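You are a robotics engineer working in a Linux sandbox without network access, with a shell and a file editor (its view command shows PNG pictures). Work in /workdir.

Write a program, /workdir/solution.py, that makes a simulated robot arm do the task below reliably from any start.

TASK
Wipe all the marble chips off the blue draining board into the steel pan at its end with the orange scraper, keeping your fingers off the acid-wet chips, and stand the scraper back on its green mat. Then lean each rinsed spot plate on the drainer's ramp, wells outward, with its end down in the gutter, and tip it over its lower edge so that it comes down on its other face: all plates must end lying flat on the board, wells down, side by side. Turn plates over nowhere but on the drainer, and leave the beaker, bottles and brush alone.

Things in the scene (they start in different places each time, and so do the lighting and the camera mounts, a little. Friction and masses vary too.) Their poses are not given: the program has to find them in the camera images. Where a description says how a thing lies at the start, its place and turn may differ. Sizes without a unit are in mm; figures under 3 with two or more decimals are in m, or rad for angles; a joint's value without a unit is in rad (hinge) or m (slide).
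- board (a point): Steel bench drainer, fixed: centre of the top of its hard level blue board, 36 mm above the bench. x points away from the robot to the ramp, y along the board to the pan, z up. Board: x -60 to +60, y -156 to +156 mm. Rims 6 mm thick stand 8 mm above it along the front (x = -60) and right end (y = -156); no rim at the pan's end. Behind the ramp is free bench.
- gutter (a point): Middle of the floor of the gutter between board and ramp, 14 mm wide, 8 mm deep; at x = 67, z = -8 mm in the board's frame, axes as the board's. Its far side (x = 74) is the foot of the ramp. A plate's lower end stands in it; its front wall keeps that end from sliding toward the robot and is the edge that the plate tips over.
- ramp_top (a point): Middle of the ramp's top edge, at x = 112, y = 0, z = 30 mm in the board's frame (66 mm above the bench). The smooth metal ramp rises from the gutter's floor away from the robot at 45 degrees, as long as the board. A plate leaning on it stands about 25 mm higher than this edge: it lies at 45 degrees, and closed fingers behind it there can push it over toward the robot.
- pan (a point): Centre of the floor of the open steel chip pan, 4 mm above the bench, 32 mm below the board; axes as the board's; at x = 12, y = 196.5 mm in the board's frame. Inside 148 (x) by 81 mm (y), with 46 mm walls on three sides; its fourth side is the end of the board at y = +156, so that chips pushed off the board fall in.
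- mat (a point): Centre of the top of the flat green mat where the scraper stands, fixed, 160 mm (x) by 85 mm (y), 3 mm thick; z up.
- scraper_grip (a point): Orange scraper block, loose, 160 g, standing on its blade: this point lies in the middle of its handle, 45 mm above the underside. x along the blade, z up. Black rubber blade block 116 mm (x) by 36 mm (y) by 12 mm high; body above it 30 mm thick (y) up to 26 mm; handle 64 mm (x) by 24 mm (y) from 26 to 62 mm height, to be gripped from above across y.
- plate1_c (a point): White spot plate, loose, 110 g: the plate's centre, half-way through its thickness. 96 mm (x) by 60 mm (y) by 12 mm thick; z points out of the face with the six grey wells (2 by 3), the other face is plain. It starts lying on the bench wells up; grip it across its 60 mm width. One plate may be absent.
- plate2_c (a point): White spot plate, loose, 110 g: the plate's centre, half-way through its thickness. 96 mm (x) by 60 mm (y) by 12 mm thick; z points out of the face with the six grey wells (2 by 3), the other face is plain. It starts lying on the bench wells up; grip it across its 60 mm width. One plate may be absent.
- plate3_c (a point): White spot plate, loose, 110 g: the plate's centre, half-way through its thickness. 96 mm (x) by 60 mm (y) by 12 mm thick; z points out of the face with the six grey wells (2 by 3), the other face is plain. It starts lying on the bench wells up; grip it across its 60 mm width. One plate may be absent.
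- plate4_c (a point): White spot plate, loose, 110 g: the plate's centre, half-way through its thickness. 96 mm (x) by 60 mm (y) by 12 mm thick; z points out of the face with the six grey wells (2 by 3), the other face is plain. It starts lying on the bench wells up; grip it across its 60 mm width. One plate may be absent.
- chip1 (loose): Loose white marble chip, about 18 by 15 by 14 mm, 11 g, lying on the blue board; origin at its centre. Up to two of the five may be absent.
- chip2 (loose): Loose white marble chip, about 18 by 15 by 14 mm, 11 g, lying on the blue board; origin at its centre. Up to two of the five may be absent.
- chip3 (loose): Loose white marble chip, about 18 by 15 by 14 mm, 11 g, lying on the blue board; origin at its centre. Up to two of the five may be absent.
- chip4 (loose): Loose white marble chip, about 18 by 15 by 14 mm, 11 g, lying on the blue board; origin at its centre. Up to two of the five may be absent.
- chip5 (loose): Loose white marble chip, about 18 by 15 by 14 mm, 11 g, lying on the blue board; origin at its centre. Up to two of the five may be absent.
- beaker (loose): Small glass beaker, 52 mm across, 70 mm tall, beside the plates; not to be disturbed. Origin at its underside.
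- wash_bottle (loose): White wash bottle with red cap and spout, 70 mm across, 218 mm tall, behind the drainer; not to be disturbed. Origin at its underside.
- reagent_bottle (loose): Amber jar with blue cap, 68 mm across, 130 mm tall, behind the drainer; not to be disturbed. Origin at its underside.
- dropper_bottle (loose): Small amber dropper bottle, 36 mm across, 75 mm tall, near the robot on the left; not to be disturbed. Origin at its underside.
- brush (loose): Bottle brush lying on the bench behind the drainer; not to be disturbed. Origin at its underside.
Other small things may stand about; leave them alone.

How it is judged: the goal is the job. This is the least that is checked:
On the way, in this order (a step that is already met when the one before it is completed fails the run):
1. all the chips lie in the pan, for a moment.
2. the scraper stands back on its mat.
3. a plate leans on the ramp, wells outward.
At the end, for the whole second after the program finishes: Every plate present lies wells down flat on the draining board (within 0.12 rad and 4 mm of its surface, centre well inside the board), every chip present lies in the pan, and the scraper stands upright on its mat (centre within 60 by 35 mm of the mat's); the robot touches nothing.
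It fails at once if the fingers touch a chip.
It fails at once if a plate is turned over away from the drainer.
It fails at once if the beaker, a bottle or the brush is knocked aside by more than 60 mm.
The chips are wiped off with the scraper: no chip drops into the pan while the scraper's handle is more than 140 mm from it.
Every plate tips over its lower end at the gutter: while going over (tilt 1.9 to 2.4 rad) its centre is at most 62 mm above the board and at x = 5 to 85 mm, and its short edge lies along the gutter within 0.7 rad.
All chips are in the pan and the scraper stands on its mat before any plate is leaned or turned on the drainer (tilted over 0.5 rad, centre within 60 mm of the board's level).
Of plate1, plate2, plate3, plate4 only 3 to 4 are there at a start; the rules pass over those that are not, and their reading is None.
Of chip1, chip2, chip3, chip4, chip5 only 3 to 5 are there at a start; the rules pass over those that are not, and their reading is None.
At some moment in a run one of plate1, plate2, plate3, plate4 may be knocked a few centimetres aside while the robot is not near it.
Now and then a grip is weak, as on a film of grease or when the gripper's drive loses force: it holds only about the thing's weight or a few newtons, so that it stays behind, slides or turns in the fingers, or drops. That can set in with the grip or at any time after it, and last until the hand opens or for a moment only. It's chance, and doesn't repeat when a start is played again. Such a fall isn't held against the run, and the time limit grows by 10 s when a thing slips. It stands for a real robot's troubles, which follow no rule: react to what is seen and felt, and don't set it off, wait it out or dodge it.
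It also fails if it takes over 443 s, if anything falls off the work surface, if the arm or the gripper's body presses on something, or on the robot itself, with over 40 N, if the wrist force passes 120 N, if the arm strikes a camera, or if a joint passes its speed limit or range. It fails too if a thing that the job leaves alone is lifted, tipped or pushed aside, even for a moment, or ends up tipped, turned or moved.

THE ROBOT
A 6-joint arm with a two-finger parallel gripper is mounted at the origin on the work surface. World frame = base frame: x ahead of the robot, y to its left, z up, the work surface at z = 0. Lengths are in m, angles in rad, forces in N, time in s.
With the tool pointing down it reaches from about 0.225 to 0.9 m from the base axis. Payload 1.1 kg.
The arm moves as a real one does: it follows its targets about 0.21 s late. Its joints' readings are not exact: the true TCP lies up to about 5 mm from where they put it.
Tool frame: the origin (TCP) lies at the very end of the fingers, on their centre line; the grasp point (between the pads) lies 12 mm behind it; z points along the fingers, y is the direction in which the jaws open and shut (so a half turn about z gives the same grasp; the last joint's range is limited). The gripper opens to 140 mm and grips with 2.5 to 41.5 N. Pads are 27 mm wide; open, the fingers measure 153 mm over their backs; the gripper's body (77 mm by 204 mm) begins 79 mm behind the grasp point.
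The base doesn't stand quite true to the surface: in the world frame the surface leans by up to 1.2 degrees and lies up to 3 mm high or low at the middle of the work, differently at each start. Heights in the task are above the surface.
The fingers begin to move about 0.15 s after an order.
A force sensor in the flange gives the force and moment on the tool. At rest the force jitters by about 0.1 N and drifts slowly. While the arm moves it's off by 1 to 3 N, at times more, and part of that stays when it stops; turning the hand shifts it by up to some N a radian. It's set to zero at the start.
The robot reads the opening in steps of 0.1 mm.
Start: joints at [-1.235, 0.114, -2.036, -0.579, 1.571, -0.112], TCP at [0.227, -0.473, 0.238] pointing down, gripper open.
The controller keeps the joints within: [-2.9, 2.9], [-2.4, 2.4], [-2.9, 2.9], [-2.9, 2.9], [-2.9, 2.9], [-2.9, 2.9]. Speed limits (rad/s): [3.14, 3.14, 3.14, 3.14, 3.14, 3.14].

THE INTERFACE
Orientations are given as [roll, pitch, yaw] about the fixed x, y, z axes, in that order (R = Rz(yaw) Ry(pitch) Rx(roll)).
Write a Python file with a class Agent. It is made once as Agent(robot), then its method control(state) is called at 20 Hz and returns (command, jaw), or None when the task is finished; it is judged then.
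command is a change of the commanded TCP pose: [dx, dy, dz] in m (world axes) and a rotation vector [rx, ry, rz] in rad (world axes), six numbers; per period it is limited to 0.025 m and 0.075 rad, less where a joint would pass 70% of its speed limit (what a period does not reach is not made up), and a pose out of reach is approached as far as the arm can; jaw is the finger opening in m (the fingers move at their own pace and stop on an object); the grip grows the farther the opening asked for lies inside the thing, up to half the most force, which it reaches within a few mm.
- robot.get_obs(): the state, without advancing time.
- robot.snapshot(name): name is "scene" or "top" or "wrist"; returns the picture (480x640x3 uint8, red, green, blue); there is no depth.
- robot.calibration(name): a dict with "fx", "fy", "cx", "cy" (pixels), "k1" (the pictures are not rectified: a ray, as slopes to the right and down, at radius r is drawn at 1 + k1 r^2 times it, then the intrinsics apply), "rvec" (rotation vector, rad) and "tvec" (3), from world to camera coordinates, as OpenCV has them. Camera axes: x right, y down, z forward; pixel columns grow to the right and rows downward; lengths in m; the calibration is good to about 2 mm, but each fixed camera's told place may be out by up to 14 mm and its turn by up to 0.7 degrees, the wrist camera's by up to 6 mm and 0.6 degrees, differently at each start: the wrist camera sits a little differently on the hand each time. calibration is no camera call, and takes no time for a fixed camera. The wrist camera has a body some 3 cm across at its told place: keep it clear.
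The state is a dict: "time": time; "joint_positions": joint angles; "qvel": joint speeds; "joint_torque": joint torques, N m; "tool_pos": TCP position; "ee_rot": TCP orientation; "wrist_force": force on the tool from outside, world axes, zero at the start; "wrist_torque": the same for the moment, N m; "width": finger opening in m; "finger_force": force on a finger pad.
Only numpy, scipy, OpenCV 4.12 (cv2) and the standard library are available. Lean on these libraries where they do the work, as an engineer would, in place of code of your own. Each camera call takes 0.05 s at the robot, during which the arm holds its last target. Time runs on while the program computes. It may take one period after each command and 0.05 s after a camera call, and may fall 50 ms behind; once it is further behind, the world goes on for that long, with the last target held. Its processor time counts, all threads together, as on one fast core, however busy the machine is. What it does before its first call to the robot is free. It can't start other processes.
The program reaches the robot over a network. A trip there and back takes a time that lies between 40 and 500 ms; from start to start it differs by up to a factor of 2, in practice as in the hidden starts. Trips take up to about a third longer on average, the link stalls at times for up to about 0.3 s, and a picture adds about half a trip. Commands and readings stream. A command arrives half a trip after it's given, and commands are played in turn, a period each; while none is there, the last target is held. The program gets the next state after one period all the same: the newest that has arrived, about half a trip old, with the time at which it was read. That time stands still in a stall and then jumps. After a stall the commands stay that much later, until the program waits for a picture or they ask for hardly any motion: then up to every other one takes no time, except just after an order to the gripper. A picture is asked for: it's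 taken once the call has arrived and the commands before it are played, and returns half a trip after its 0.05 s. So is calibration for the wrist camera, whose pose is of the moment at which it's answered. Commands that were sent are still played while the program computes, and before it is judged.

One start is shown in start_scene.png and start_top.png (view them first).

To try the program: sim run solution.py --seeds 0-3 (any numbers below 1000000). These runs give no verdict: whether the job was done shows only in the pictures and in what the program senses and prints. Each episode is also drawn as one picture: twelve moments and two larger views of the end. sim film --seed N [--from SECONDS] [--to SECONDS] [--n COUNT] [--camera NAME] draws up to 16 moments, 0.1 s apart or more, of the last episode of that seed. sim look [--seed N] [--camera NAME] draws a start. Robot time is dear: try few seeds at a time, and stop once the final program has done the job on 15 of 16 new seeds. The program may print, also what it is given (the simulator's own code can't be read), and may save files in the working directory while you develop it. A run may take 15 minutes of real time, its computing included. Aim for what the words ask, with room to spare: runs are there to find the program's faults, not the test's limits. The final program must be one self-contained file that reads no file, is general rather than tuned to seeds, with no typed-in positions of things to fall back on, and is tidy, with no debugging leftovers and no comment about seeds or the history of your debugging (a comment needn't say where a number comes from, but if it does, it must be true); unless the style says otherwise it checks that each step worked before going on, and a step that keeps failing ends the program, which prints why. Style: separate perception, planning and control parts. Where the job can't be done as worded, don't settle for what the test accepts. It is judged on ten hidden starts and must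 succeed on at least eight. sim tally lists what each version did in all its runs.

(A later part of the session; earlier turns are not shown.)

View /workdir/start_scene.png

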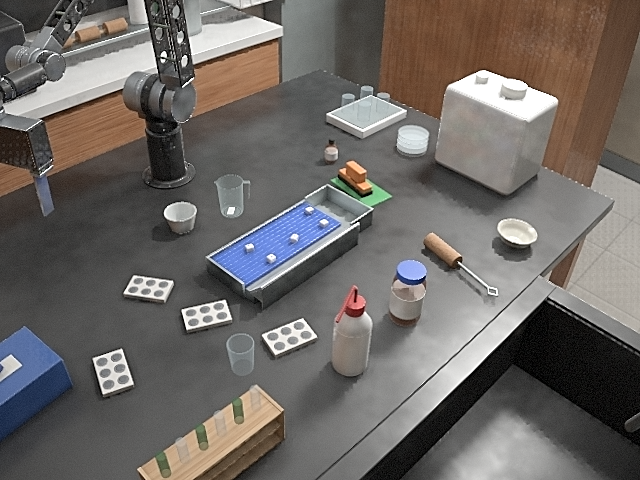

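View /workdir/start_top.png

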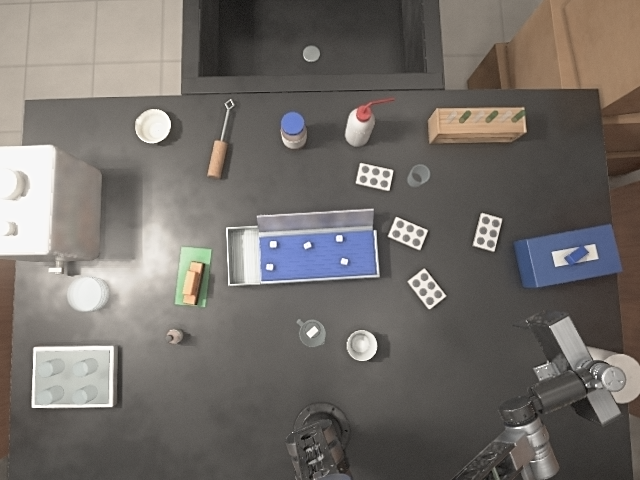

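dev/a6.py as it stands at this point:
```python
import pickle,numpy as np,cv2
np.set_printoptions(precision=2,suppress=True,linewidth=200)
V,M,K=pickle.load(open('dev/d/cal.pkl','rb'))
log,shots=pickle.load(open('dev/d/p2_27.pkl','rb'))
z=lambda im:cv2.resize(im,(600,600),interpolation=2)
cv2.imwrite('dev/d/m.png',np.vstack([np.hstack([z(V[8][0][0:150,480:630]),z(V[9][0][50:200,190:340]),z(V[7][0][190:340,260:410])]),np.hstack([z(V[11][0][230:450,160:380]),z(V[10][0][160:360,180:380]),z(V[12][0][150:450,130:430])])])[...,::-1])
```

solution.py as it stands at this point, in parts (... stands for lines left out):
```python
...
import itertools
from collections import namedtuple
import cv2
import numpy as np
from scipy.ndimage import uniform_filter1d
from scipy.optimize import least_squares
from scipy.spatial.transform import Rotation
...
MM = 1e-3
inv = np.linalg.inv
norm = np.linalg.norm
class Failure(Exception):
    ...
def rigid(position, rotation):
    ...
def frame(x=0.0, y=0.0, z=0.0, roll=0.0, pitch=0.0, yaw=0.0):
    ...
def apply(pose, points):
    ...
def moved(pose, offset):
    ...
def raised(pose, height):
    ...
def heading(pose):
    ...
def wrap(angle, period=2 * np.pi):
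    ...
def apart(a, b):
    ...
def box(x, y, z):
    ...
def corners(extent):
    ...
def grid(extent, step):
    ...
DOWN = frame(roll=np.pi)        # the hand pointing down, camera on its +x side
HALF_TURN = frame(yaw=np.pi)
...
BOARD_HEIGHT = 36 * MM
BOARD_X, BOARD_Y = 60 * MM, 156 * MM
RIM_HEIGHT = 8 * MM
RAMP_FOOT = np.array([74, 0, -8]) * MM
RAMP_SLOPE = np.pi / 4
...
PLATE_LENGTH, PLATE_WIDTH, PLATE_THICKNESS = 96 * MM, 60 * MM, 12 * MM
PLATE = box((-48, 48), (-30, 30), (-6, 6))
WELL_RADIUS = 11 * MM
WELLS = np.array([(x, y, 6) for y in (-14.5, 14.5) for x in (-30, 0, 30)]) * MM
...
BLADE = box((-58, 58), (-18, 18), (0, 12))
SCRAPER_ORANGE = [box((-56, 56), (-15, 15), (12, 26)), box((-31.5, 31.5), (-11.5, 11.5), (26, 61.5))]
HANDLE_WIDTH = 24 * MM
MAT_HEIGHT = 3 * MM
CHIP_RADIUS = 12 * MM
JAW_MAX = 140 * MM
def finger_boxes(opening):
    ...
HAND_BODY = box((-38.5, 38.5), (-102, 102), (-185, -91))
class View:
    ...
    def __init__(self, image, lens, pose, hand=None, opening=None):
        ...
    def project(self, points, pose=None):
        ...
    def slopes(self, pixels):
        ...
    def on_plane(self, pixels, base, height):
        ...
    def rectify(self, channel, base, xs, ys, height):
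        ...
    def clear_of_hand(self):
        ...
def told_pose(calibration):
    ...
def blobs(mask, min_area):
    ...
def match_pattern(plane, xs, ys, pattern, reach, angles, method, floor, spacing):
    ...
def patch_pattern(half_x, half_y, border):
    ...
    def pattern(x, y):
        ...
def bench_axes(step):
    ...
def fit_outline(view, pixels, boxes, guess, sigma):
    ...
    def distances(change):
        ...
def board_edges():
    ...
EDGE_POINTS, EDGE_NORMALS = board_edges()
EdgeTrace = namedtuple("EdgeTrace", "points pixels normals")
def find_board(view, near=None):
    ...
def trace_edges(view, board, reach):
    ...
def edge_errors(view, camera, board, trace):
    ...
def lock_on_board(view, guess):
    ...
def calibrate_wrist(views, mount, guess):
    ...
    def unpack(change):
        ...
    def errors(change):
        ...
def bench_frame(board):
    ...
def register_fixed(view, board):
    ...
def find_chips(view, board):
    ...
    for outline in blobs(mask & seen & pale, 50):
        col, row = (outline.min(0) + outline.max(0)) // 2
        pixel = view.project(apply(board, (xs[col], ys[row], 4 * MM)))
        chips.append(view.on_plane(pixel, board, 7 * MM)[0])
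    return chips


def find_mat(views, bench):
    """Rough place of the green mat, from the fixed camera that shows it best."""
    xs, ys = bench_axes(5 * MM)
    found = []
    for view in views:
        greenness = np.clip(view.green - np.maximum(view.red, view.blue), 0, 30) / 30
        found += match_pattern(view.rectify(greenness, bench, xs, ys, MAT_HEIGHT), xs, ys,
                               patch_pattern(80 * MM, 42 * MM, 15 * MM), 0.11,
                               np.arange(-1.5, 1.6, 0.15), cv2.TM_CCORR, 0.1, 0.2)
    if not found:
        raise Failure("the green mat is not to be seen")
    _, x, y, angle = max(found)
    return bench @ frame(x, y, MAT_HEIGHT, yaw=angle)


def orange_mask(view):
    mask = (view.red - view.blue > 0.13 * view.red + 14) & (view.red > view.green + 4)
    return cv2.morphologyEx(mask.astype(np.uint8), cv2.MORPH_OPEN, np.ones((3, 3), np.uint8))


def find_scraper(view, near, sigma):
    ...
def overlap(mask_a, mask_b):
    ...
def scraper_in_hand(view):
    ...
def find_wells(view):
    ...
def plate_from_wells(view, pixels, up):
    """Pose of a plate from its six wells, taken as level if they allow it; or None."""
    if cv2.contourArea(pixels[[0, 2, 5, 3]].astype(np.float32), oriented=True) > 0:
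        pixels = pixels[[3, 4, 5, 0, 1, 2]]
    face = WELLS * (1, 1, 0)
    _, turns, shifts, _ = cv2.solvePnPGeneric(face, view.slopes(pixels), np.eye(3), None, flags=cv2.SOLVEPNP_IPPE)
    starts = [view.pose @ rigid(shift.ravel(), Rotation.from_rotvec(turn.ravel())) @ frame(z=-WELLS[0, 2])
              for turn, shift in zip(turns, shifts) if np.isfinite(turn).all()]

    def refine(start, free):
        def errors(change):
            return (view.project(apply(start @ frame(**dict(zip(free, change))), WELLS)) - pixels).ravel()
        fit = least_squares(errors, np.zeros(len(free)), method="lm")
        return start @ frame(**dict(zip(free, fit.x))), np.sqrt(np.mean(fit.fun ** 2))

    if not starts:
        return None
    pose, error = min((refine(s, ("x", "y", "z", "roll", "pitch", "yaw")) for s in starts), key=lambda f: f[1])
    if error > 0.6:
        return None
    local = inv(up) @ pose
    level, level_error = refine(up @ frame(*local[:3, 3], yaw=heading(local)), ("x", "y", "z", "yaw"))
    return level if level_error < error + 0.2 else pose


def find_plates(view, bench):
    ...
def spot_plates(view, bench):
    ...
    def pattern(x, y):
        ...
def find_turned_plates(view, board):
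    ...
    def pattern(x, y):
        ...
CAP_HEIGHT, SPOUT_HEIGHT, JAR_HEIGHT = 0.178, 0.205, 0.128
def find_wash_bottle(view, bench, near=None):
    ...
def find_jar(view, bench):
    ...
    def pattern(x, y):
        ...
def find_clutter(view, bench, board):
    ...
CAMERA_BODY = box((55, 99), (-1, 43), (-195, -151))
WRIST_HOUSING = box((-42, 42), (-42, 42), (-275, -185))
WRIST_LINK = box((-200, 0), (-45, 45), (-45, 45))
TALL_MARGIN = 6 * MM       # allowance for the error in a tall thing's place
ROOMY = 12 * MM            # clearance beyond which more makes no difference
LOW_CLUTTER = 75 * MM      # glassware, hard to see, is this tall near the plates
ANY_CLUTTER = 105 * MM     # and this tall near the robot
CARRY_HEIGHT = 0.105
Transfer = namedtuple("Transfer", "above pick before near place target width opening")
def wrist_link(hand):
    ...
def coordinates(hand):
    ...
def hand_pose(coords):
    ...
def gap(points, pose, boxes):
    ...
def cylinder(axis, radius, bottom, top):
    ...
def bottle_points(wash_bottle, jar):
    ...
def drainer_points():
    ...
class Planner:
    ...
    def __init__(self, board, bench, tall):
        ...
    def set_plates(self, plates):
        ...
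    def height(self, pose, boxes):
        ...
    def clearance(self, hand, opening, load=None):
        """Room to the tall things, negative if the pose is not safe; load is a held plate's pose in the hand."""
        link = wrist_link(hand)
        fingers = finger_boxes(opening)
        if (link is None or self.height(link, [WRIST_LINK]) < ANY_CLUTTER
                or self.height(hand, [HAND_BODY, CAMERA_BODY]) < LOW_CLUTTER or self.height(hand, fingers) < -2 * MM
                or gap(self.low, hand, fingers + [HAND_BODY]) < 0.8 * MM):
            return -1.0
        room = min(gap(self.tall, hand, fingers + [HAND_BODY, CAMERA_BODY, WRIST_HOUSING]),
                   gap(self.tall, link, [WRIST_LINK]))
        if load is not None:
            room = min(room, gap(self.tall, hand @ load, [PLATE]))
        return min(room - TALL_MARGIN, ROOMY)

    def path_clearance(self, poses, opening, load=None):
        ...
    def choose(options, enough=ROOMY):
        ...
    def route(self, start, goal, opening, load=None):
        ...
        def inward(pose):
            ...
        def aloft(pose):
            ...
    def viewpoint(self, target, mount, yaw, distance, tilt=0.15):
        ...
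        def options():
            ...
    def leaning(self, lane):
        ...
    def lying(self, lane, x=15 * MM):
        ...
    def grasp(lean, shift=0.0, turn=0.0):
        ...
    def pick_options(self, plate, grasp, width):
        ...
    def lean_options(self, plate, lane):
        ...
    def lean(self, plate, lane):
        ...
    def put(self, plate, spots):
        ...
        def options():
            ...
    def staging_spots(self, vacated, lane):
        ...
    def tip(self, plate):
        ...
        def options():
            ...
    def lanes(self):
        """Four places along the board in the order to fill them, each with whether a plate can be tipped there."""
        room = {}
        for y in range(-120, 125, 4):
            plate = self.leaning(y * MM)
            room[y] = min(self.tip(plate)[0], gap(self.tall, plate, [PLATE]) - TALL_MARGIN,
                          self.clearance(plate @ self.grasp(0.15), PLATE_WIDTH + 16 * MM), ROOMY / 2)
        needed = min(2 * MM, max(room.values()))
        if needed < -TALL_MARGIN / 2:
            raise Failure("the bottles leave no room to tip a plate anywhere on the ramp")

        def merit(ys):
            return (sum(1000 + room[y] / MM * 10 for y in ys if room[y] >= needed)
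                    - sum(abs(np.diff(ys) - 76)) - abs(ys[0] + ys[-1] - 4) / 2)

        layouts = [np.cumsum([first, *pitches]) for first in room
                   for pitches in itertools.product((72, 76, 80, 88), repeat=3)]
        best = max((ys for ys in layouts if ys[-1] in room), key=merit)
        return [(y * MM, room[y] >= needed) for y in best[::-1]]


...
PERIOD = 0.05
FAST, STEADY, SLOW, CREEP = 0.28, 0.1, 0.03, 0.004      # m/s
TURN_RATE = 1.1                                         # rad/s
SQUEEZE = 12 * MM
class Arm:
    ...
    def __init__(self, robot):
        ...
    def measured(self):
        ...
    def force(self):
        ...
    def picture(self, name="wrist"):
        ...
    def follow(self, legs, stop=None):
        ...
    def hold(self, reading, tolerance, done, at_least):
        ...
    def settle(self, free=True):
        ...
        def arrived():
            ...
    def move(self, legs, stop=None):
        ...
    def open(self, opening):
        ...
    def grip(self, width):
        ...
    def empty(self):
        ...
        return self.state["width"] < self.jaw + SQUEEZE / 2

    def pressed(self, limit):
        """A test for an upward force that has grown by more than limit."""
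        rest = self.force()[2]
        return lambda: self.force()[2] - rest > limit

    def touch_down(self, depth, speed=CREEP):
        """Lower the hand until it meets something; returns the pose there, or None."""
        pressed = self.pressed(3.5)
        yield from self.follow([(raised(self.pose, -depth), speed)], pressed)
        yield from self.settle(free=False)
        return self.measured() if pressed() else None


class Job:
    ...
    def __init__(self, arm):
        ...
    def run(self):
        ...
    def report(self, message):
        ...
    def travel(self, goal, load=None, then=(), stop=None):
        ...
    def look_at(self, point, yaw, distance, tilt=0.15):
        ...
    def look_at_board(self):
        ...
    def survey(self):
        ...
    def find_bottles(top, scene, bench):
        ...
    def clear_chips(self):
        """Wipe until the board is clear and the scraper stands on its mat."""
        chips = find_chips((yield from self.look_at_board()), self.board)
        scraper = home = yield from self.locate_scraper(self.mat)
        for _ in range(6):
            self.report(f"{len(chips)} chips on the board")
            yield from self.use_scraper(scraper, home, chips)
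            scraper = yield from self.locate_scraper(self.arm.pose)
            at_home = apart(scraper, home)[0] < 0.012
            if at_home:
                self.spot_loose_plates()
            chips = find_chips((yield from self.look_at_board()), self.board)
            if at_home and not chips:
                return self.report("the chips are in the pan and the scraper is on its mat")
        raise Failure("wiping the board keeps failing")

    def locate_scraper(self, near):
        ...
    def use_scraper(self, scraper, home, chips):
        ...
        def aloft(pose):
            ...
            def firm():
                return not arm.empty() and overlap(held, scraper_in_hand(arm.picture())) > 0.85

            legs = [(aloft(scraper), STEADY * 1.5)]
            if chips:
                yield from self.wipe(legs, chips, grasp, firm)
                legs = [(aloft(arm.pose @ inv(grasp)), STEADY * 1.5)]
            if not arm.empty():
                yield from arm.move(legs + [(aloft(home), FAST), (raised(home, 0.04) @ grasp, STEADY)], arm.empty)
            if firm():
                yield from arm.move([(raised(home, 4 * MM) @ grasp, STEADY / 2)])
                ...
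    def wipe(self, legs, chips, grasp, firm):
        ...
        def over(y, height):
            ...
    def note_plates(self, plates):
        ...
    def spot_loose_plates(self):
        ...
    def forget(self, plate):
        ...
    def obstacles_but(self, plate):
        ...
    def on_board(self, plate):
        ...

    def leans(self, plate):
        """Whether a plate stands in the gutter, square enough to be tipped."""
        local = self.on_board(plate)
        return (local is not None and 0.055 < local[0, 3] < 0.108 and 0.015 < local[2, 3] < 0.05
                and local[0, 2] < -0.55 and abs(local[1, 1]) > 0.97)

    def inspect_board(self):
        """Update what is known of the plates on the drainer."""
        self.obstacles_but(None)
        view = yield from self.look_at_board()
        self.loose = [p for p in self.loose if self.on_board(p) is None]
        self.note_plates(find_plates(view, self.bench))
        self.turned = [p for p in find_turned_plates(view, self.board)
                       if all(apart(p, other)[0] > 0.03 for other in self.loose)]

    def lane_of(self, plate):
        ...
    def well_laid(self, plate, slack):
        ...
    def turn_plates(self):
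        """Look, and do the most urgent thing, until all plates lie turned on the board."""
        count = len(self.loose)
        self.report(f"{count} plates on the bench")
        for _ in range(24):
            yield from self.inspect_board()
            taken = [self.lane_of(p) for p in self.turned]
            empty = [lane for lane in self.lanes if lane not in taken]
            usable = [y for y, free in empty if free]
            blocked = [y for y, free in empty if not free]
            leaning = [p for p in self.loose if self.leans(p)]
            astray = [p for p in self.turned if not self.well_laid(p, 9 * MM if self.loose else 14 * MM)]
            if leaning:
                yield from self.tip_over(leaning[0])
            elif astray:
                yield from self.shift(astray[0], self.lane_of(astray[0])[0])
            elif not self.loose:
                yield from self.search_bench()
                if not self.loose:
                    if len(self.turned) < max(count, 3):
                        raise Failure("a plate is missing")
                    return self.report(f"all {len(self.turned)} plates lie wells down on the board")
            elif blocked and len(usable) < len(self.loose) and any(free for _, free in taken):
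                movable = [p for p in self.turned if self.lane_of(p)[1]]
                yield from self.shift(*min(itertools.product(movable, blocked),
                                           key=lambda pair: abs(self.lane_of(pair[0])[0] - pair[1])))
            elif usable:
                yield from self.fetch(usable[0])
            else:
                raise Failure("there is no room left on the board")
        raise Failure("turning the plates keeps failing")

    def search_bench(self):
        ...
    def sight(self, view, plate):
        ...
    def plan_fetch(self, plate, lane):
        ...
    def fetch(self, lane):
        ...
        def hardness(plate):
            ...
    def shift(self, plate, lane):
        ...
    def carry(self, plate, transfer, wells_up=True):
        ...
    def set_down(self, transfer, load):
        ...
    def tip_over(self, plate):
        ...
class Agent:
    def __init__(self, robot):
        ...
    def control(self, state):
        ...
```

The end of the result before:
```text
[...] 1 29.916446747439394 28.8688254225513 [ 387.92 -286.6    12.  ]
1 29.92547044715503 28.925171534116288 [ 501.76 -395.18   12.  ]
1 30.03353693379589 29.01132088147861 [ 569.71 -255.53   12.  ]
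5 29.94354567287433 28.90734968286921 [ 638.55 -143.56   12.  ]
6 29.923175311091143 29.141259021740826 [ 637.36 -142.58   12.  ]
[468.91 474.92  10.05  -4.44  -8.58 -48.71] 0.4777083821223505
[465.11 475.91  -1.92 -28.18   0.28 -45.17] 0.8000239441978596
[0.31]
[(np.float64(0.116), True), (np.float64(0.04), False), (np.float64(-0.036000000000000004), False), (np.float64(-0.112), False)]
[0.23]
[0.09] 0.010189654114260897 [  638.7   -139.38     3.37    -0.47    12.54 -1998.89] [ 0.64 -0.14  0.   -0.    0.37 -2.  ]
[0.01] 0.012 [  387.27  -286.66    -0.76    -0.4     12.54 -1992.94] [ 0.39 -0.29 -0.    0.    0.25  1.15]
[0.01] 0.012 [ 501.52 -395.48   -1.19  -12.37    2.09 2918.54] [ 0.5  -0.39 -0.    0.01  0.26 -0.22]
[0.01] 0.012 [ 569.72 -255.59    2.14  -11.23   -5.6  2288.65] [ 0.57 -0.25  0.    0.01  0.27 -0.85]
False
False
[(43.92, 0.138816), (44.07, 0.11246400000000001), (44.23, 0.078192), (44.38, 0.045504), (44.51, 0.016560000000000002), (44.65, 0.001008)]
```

```bash
cd /workdir; python3 - <<'E'
s=open('solution.py').read()
a=s.index("def find_mat("); b=s.index("def orange_mask")
s=s[:a]+'''def find_mat(views, bench):
    """Rough place of the green mat, from the first fixed camera that shows most of it."""
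    found = []
    for view in views:
        green = (view.green - np.maximum(view.red, view.blue) > 15).astype(np.uint8)
        for outline in blobs(cv2.morphologyEx(green, cv2.MORPH_CLOSE, np.ones((15, 15), np.uint8)), 200)[:1]:
            centre, size, _ = cv2.minAreaRect(view.on_plane(outline, bench, MAT_HEIGHT)[:, :2].astype(np.float32))
            found.append((min(max(size), 0.14), -len(found), centre))
    if not found:
        raise Failure("the green mat is not to be seen")
    return bench @ frame(*max(found)[2], MAT_HEIGHT)


'''+s[b:]
s=s.replace("if (link is None or self.height(link, [WRIST_LINK]) < ANY_CLUTTER","if (link is None or apply(link, (-0.154, 0, 0))[2] - WRIST_LINK[1, 2] < ANY_CLUTTER")
s=s.replace("self.clearance(plate @ self.grasp(0.15), PLATE_WIDTH + 16 * MM), ROOMY / 2)","max(self.clearance(plate @ self.grasp(lean), PLATE_WIDTH + 16 * MM) for lean in (0.26, 0.15)),\n                          ROOMY / 2)")
open('solution.py','w').write(s)
E
cat >> dev/t1.py <<'E'
for hl in (55,56,57,58):
  for i in (10,11):
    v=W[i];seen=v.clear_of_hand();ol=blobs(orange_mask(v)&seen,50)[0];ol=ol[ol[:,1]<420]
    bx=[box((-hl,hl),(-15,15),(12,26)),box((-32,32),(-12,12),(26,62))]
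    p,e=fit_outline(v,ol[::2].astype(float),bx,mat,np.array([.02,.02,.01,.0005,.0005,.2]));print(hl,six(inv(bench)@p),e)
w=find_wells(W[7]);print(w)
E
python3 dev/t1.py | grep -v '^[0-9] ' | tail -52
```

```text
[0.04]
[0.05]
[0.02]
[0.02]
[0.03]
[ 387.5 -290.     6.     0.     0.  1178.1]
[ 502.5  -400.      6.      0.      0.   2879.79]
[ 637.5 -142.5    6.     0.     0.  1178.1]
[ 570.   -257.5     6.      0.      0.   2356.19]
[0.14] (array([ 0.75, -0.12]), array([ 0.68, -0.09])) [776.  82.]
[ 387.5 -290.     6.     0.     0.  1178.1]
[ 502.5  -397.5     6.      0.      0.   2879.79]
[ 637.5 -140.     6.     0.     0.  1178.1]
[ 570.   -257.5     6.      0.      0.   2356.19]
[0.12] (array([ 0.76, -0.13]), array([ 0.7, -0.1])) [772.  86.]
[0.00] (2052, 3)
[468.9  474.92  10.03  -4.46  -8.49 -48.72] 0.47779725982089744
[465.1  475.91  -1.93 -28.19   0.35 -45.18] 0.7996613920967424
[0.38]
[(np.float64(0.116), True), (np.float64(0.04), True), (np.float64(-0.036000000000000004), True), (np.float64(-0.112), True)]
[0.39]
[0.09] 0.010189654114260897 [  638.7   -139.38     3.37    -0.47    12.54 -1998.89] [ 0.64 -0.14  0.   -0.    0.37 -2.  ]
[0.01] 0.012 [  387.27  -286.66    -0.76    -0.4     12.54 -1992.94] [ 0.39 -0.29 -0.    0.    0.25  1.15]
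[0.01] 0.012 [ 501.52 -395.48   -1.19  -12.37    2.09 2918.54] [ 0.5  -0.39 -0.    0.01  0.26 -0.22]
[0.01] 0.012 [ 569.72 -255.59    2.14  -11.23   -5.6  2288.65] [ 0.57 -0.25  0.    0.01  0.27 -0.85]
False
False
[(43.92, 0.138816), (44.07, 0.11246400000000001), (44.23, 0.078192), (44.38, 0.045504), (44.51, 0.016560000000000002), (44.65, 0.001008)]
55 [470.5  474.85  10.6    0.05  -0.03 -46.52] 0.42777692166678477
55 [469.94 475.5    6.1    0.25  -0.03 -49.74] 0.45175375962508896
56 [469.02 475.27   6.56  -0.18  -0.06 -45.86] 0.5511400001241713
56 [468.96 475.55   6.15   0.24  -0.03 -49.55] 0.43496687942629986
57 [467.52 475.69   2.61  -0.45  -0.09 -45.81] 0.7515483515113396
57 [468.01 475.6    6.25   0.23  -0.02 -49.32] 0.41800450990754473
58 [466.04 476.09  -1.23  -0.94  -0.12 -43.96] 0.9638759542435991
58 [467.06 475.65   6.33   0.2   -0.01 -48.97] 0.4064557452269113
[[471.69  75.07  14.4 ]
 [458.36 104.47  13.6 ]
 [627.19 347.48  11.6 ]
 [484.78 116.25  13.55]
 [604.34 338.83  11.97]
 [580.85 330.06  11.83]
 [618.09 316.97  11.99]
 [594.57 308.06  11.98]
 [570.06 177.87  13.23]
 [621.17 135.15  14.19]
 [498.63  86.81  13.37]
 [586.91 197.35  13.12]
 [612.09 176.77  13.28]
 [595.6  156.01  13.31]
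 [512.38 128.55  13.43]
 [528.15  99.64  13.83]]
```

```bash
cd /workdir; sed -i 's/return level if level_error < error + 0.2 else pose/return level if level_error < max(error + 0.2, 0.7) else pose/' solution.py
cat > dev/tail.py <<'E'


import pickle, traceback, time as _t
np.set_printoptions(precision=1,suppress=True,linewidth=200)
def six(T): return np.r_[T[:3,3]*1000,np.degrees(Rotation.from_matrix(T[:3,:3]).as_euler('xyz'))]
_Agent=Agent; _pic=Arm.picture; SHOTS=[]; LOG=[]
def picture(self,name='wrist'):
    v=_pic(self,name); SHOTS.append((name,self.state['time'],v.image,v.lens,v.pose,v.hand,v.opening)); return v
Arm.picture=picture
def spy(cls,name,after):
    f=getattr(cls,name)
    def g(self,*a,**k):
        r=yield from f(self,*a,**k); m=after(self,r,*a)
        if m: print('   %.1f #%d %s'%((self.arm if cls is Job else self).state['time'],len(SHOTS)-1,m))
        return r
    setattr(cls,name,g)
spy(Job,'survey',lambda s,r:'board %s mount %s lanes %s'%(six(s.board),six(inv(M0[0])@s.arm.mount),[(round(float(y)*1000),bool(f)) for y,f in s.lanes]))
spy(Job,'inspect_board',lambda s,r:'loose %s turned %s'%([six(inv(s.board)@p) for p in s.loose if s.on_board(p) is not None],[six(inv(s.board)@p)[[0,1,5]] for p in s.turned]))
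spy(Job,'locate_scraper',lambda s,r,*a:'scraper %s'%six(inv(s.bench)@r))
spy(Arm,'touch_down',lambda s,r,*a:'touch %s'%(None if r is None else six(inv(J[0].board)@r)[:3]))
spy(Arm,'grip',lambda s,r,*a:'grip %.1f F %.1f at %s'%(s.state['width']*1000,s.state['finger_force'],six(inv(J[0].bench)@s.measured()@DOWN)))
_ov=overlap
def overlap(a,b):
    r=_ov(a,b)
    if r<.95: print('   overlap %.2f'%r)
    return r
M0=[];J=[]
class Agent(_Agent):
    def __init__(s,robot):
        super().__init__(robot); M0.append(s.arm.mount); J.append(s.job)
    def control(s,st):
        try: c=super().control(st)
        except Exception: print(traceback.format_exc()); c=None
        LOG.append((st,s.arm.pose,s.arm.jaw))
        if c is None or st['time']>440:
            tag='%04d'%(abs(s.arm.lenses['top']['tvec'][1]*1e7)%10000); print('tag',tag)
            pickle.dump(dict(shots=SHOTS,log=LOG,board=s.job.board,mount=s.arm.mount,m0=M0[0],tall=s.job.planner and s.job.planner.tall),open('dev/d/r%s.pkl'%tag,'wb')); return None
        return c
E
cat > dev/go.sh <<'E'
cd /workdir; cat solution.py dev/tail.py $2 > dev/dbg.py; sim run dev/dbg.py --seeds $1
E
time bash dev/go.sh 0
```

```text
seed 0: ran (195.31 s, 1.69 s of it while the program computed)
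  peaks (forces smoothed over 0.04 s; joint_speed as a share of its limit): {'wrist_N': 19.0, 'joint_speed': 0.56}
  printed:
       18.3 #6 board [543.  181.5  37.1   0.6   0.5  -8.1] mount [-1.4 -6.7  1.8 -0.3  0.   1.9] lanes [(116, True), (40, True), (-36, True), (-112, True)]
       25.2 #8 scraper [419.5 491.5   4.2   0.   -0.   -0.4]
      25.2 s  5 chips on the board
       28.3 #8 grip 24.0 F 20.5 at [419.5 491.7  37.2   0.   -0.   -0.4]
      31.1 s  the scraper has slipped out
       36.4 #10 scraper [419.5 489.7   1.6   0.1  -0.   -1.3]
      40.4 s  5 chips on the board
       44.5 #13 grip 24.0 F 20.6 at [419.5 489.9  34.6   0.1  -0.   -1.3]
       53.6 #15 touch [   6.8 -133.9   32.2]
       69.5 #16 touch [-165.2  289.7   -1.5]
       75.2 #17 scraper [419.6 491.3   3.9  -0.   -0.   -2. ]
      79.5 s  the chips are in the pan and the scraper is on its mat
      79.5 s  3 plates on the bench
       80.9 #21 loose [] turned []
       87.4 #22 grip 59.8 F 20.6 at [ 604.5 -122.4    8.    -0.    14.9   61.7]
       100.7 #24 loose [array([ 99.4, 114.3,  28.4,  -0.4,  39.5, 179.8])] turned []
     100.7 s  tipping a plate
       110.9 #25 loose [] turned [array([ 13. , 115.7,  -0.7])]
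       118.0 #26 grip 59.9 F 20.6 at [ 392.9 -262.7    5.4   -0.    14.9  -21.8]
       129.9 #28 loose [array([ 99.3,  37.3,  28.4,   0.2, -39.7,  -0.2])] turned [array([ 13. , 115.9,  -0.6])]
     129.9 s  tipping a plate
       140.5 #29 loose [] turned [array([ 9.7, 36.4,  0.2]), array([ 13.1, 114.7,  -0.2])]
       148.1 #30 grip 59.9 F 20.6 at [ 549.  -440.     6.8   -0.    14.9   10.7]
     150.0 s  a plate has slipped
       159.6 #32 loose [] turned [array([ 9.6, 36.5,  0.2]), array([ 13. , 114.8,  -0.3])]
       167.0 #33 grip 59.8 F 20.7 at [ 549.3 -439.6    7.9   -0.    14.9    9.3]
       179.3 #35 loose [array([ 99.4, -38.6,  27.2,  -0.5,  39.8, 179.7])] turned [array([ 9.6, 36.5,  0.2]), array([ 13. , 114.8,  -0.4])]
     179.3 s  tipping a plate
       190.3 #36 loose [] turned [array([ 10. , -37. ,  -1.2]), array([ 9.6, 36.5,  0.1]), array([ 13. , 115. ,  -0.6])]
     192.9 s  all 3 plates lie wells down on the board
    tag 8128
seed 0 drawn, picture: /workdir/pics/film_4_0.png
1 run

real	2m13.287s
user	0m0.030s
sys	0m0.015s
```

View /workdir/pics/film_4_0.png

```bash
cd /workdir; cat > dev/show.py <<'E'
import sys,pickle;sys.path.insert(0,'.')
from solution import *
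np.set_printoptions(precision=2,suppress=True,linewidth=200)
def six(T): return np.r_[T[:3,3]*1000,np.degrees(Rotation.from_matrix(T[:3,:3]).as_euler('xyz'))]
def load(tag):
    D=pickle.load(open('dev/d/r%s.pkl'%tag,'rb')); D['V']=[View(*s[2:]) for s in D['shots']]; return D
def sheet(ims,n=3,out='dev/d/m.png'):
    ims=list(ims)+[ims[0]*0]*(-len(ims)%n); cv2.imwrite(out,np.vstack([np.hstack(ims[i:i+n]) for i in range(0,len(ims),n)])[...,::-1])
def trace(D,a,b,k=1):
    for st,p,j in D['log'][::k]:
        if a<st['time']<b: print('%.2f'%st['time'],apply(inv(D['board']),st['tool_pos'])*1000,'w %.1f jaw %.0f ff %.1f'%(st['width']*1000,j*1000,st['finger_force']),st['wrist_force'])
if __name__=='__main__':
    D=load(sys.argv[1]); ims=[]
    for i in sys.argv[2:]:
        if ':' in i: trace(D,*map(float,i.split(':')[:2]),int((i.split(':')+[1])[2])); continue
        t=i.endswith('t'); i=int(i.rstrip('t')); im=D['V'][i].image.copy(); cv2.putText(im,'%d %.1f'%(i,D['shots'][i][1]),(5,470),0,.6,(255,255,0),2)
        if t:
            for u in D['V'][i].project(D['tall']).astype(int): cv2.circle(im,tuple(u),1,(0,255,0))
        ims.append(im)
    if ims: sheet(ims)
E
python3 dev/show.py 8128 6t 9 15 21 22 23 24 25 36 28.3:31.5:2 148:150.3:2
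```

View /workdir/dev/d/m.png

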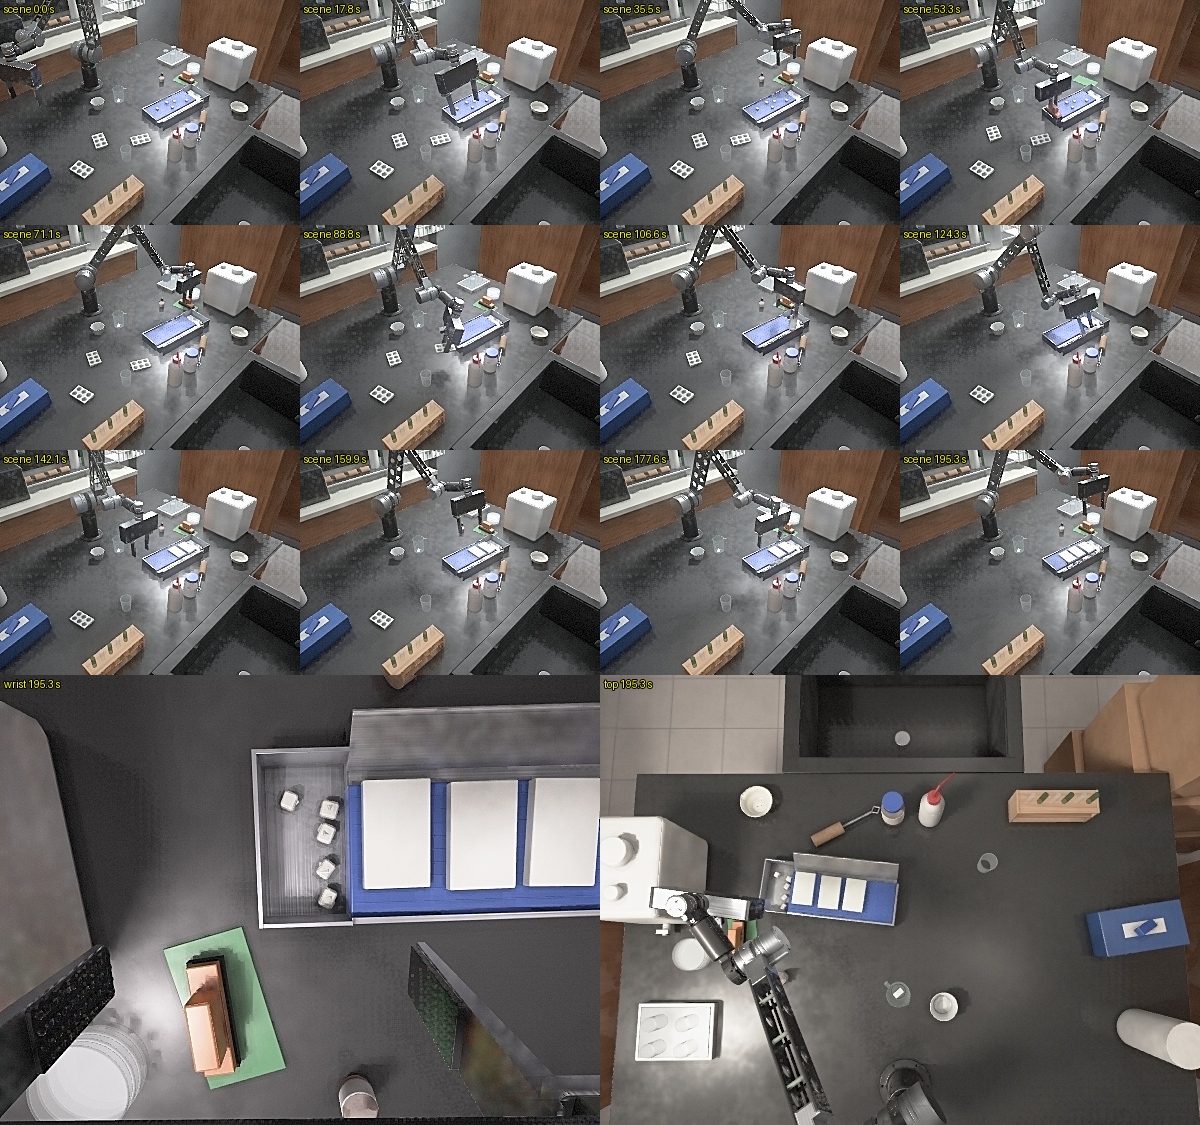

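```text
29.03 [-165.84  289.23    1.18] w 23.9 jaw 12 ff 12.2 [-9.47 -2.39 -0.03]
29.15 [-165.82  289.24    1.2 ] w 23.9 jaw 12 ff 12.2 [-9.4  -2.35 -0.12]
29.26 [-165.84  289.24    1.19] w 23.9 jaw 12 ff 12.2 [-9.61 -2.1  -0.14]
29.35 [-165.83  289.23    1.2 ] w 23.9 jaw 12 ff 12.2 [-9.38 -2.2   0.21]
29.45 [-165.92  288.79    1.2 ] w 23.9 jaw 12 ff 12.2 [-8.54 -2.6  -1.44]
29.55 [-166.48  288.12    3.72] w 23.9 jaw 12 ff 12.2 [-9.26 -1.84 -2.12]
29.66 [-166.85  287.78   11.91] w 23.9 jaw 12 ff 12.2 [-8.66 -3.18 -2.25]
29.74 [-166.7   288.13   21.8 ] w 23.9 jaw 12 ff 12.2 [-8.47 -3.05 -1.8 ]
29.86 [-165.91  289.48   39.01] w 14.5 jaw 12 ff 0.0 [-8.93 -2.62 -0.4 ]
29.96 [-165.1   289.73   53.77] w 12.4 jaw 12 ff 0.0 [-8.96 -2.27 -0.41]
30.05 [-162.42  288.38   65.81] w 12.1 jaw 12 ff 0.0 [-9.09 -3.02 -0.4 ]
30.15 [-154.39  283.88   75.62] w 12.0 jaw 12 ff 0.0 [-10.33  -2.65   0.5 ]
30.15 [-154.39  283.88   75.62] w 12.0 jaw 12 ff 0.0 [-10.33  -2.65   0.5 ]
30.36 [-135.04  271.77   82.69] w 12.0 jaw 12 ff 0.0 [-8.38 -3.3  -0.85]
30.44 [-133.    270.21   83.08] w 12.0 jaw 12 ff 0.0 [-8.33 -3.29 -0.1 ]
30.56 [-132.15  269.69   83.55] w 12.0 jaw 12 ff 0.0 [-8.96 -3.19  0.03]
30.65 [-131.96  269.67   83.87] w 12.0 jaw 12 ff 0.0 [-8.75 -2.85 -0.05]
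30.76 [-131.85  269.69   84.12] w 12.0 jaw 12 ff 0.0 [-8.94 -2.78  0.26]
30.85 [-131.76  269.68   84.25] w 12.0 jaw 12 ff 0.0 [-8.62 -2.75  0.24]
30.95 [-131.65  269.64   84.32] w 12.0 jaw 12 ff 0.0 [-9.04 -2.97  0.5 ]
31.05 [-131.56  269.6    84.38] w 12.0 jaw 12 ff 0.0 [-8.97 -2.85  0.12]
31.16 [-131.51  269.59   84.41] w 12.0 jaw 12 ff 0.0 [-8.84 -2.8   0.22]
31.26 [-131.47  269.57   84.42] w 12.0 jaw 12 ff 0.0 [-8.86 -2.97  0.19]
31.36 [-131.46  269.56   84.42] w 12.0 jaw 12 ff 0.0 [-8.74 -2.99  0.29]
31.46 [-131.45  269.55   84.43] w 12.0 jaw 12 ff 0.0 [-8.83 -2.97  0.17]
148.07 [  94.26 -614.75  -29.17] w 59.9 jaw 48 ff 20.6 [-9.41 -4.27  2.13]
148.18 [  94.28 -614.74  -29.15] w 59.9 jaw 48 ff 3.6 [-9.48 -4.33  2.19]
148.28 [  94.26 -614.73  -29.17] w 59.9 jaw 48 ff 2.9 [-9.48 -4.32  2.18]
148.38 [  94.27 -614.74  -29.16] w 59.9 jaw 48 ff 2.9 [-9.67 -4.14  2.03]
148.47 [  94.28 -614.74  -29.16] w 59.9 jaw 48 ff 2.9 [-9.66 -4.22  2.05]
148.57 [  94.22 -614.71  -28.94] w 59.9 jaw 48 ff 2.9 [-9.31 -4.89  1.68]
148.67 [  93.71 -614.39  -26.26] w 59.9 jaw 48 ff 2.9 [-9.93 -4.35  1.48]
148.78 [  93.32 -614.09  -17.92] w 53.1 jaw 48 ff 0.0 [-9.86 -4.04  0.89]
148.88 [  93.32 -614.03   -5.96] w 48.7 jaw 48 ff 0.0 [-10.78  -5.09   1.7 ]
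148.97 [  93.88 -614.32    7.3 ] w 48.1 jaw 48 ff 0.0 [-10.52  -5.4    1.9 ]
149.07 [  94.13 -614.4    22.15] w 48.0 jaw 48 ff 0.0 [-9.35 -5.    1.4 ]
149.18 [  94.5  -614.47   36.47] w 48.0 jaw 48 ff 0.0 [-10.08  -4.35   2.19]
149.27 [  94.49 -614.19   42.46] w 48.0 jaw 48 ff 0.0 [-10.    -4.45   1.95]
149.38 [  93.75 -613.59   43.97] w 48.0 jaw 48 ff 0.0 [-9.58 -4.19  1.7 ]
149.47 [  93.38 -613.34   44.14] w 48.0 jaw 48 ff 0.0 [-9.54 -4.16  1.79]
149.57 [  93.37 -613.34   44.5 ] w 48.0 jaw 48 ff 0.0 [-9.76 -4.42  1.58]
149.67 [  93.49 -613.41   44.94] w 48.0 jaw 48 ff 0.0 [-10.14  -4.35   1.61]
149.75 [  93.56 -613.44   45.21] w 48.0 jaw 48 ff 0.0 [-10.19  -4.6    1.62]
149.88 [  93.6  -613.48   45.42] w 48.0 jaw 48 ff 0.0 [-9.7  -4.87  1.4 ]
149.97 [  93.62 -613.48   45.5 ] w 48.0 jaw 48 ff 0.0 [-9.72 -4.8   1.59]
150.07 [  93.64 -613.49   45.56] w 48.0 jaw 80 ff 0.0 [-9.77 -4.87  1.41]
150.17 [  93.65 -613.51   45.58] w 48.0 jaw 80 ff 0.0 [-9.63 -4.88  1.38]
150.28 [  93.65 -613.51   45.6 ] w 48.0 jaw 80 ff 0.0 [-9.66 -4.94  1.38]
```

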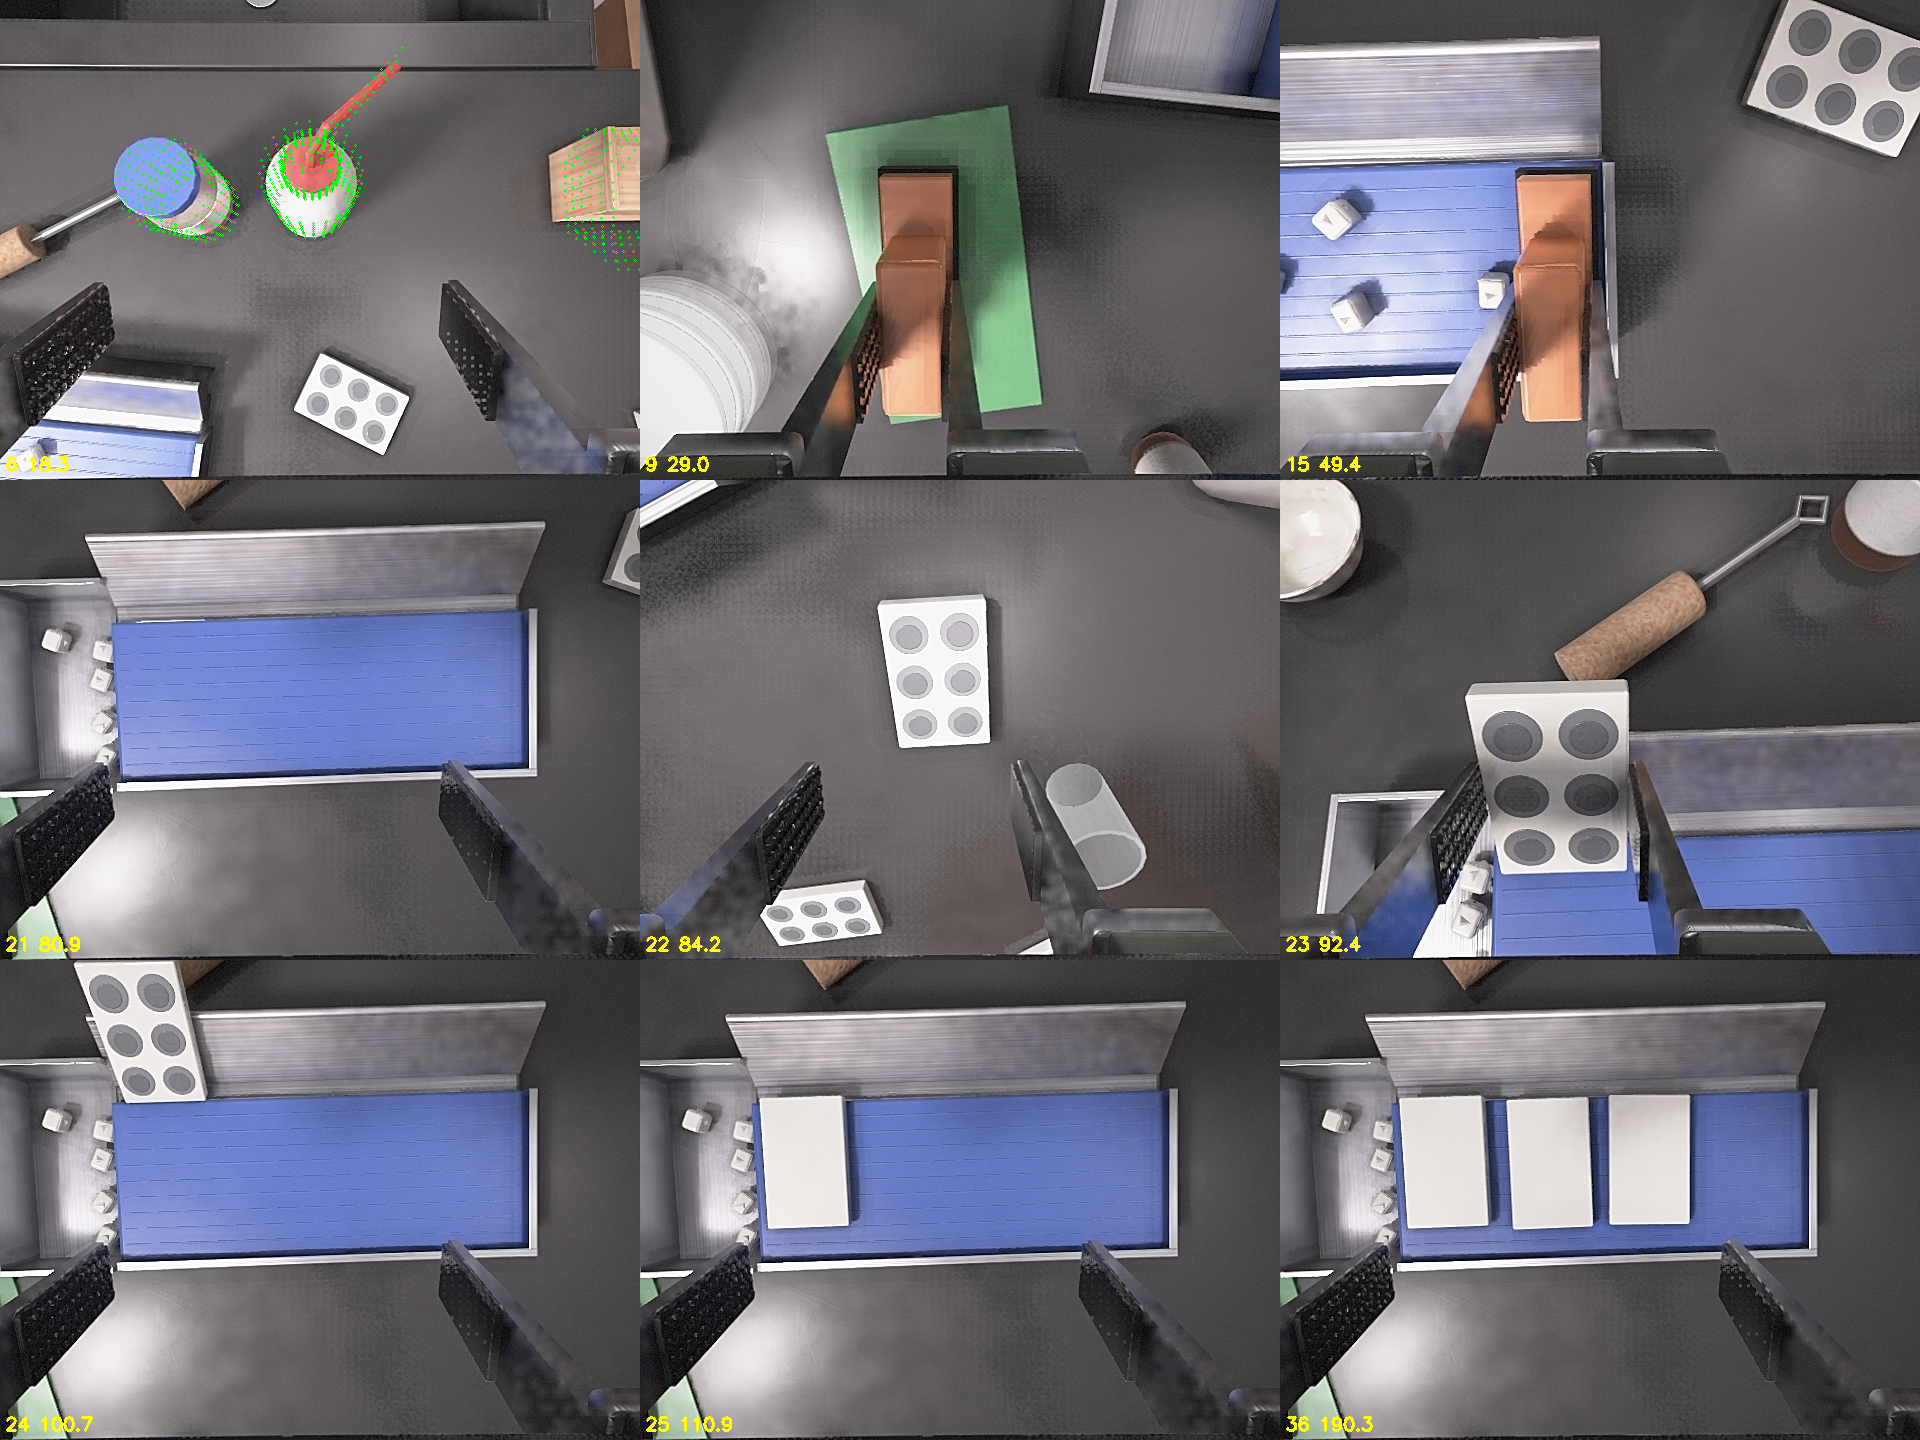

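```bash
cd /workdir; cat > dev/t2.py <<'E'
from show import *
D=load(sys.argv[1]);V=D['V'];B=D['board'];bench=bench_frame(B)
print('mount',six(inv(D['m0'])@D['mount']))
for i,v in enumerate(V):
    if v.hand is not None and abs(v.opening-.06)<.002:
        for M in(D['mount'],D['m0']):
          v.pose=v.hand@M
          for p in find_plates(v,frame(roll=1)):
            if apart(p,v.hand)[0]<.03: print(i,'in hand',six(inv(v.hand@inv(Planner.grasp(.26)))@p))
print('top',six(find_board(V[0])),six(lock_on_board(V[0],B)[0]),'\nwrist',six(B))
for v in V[2:6]:
    v.pose=v.hand@D['mount'];b,tr=lock_on_board(v,B);print(six(inv(B)@b),len(tr.points),np.abs(edge_errors(v,v.pose,B,tr)).mean(),six(inv(B)@v.pose)[:3])
E
PYTHONPATH=dev python3 dev/t2.py 8128; python3 dev/show.py 8128 2 3 4 5
```

View /workdir/dev/d/m.png

```text
Traceback (most recent call last):
  File "/workdir/dev/t2.py", line 1, in <module>
    from show import *
  File "/workdir/dev/show.py", line 2, in <module>
    from solution import *
  File "/workdir/solution.py", line 10, in <module>
    import cv2
ModuleNotFoundError: No module named 'cv2'
```

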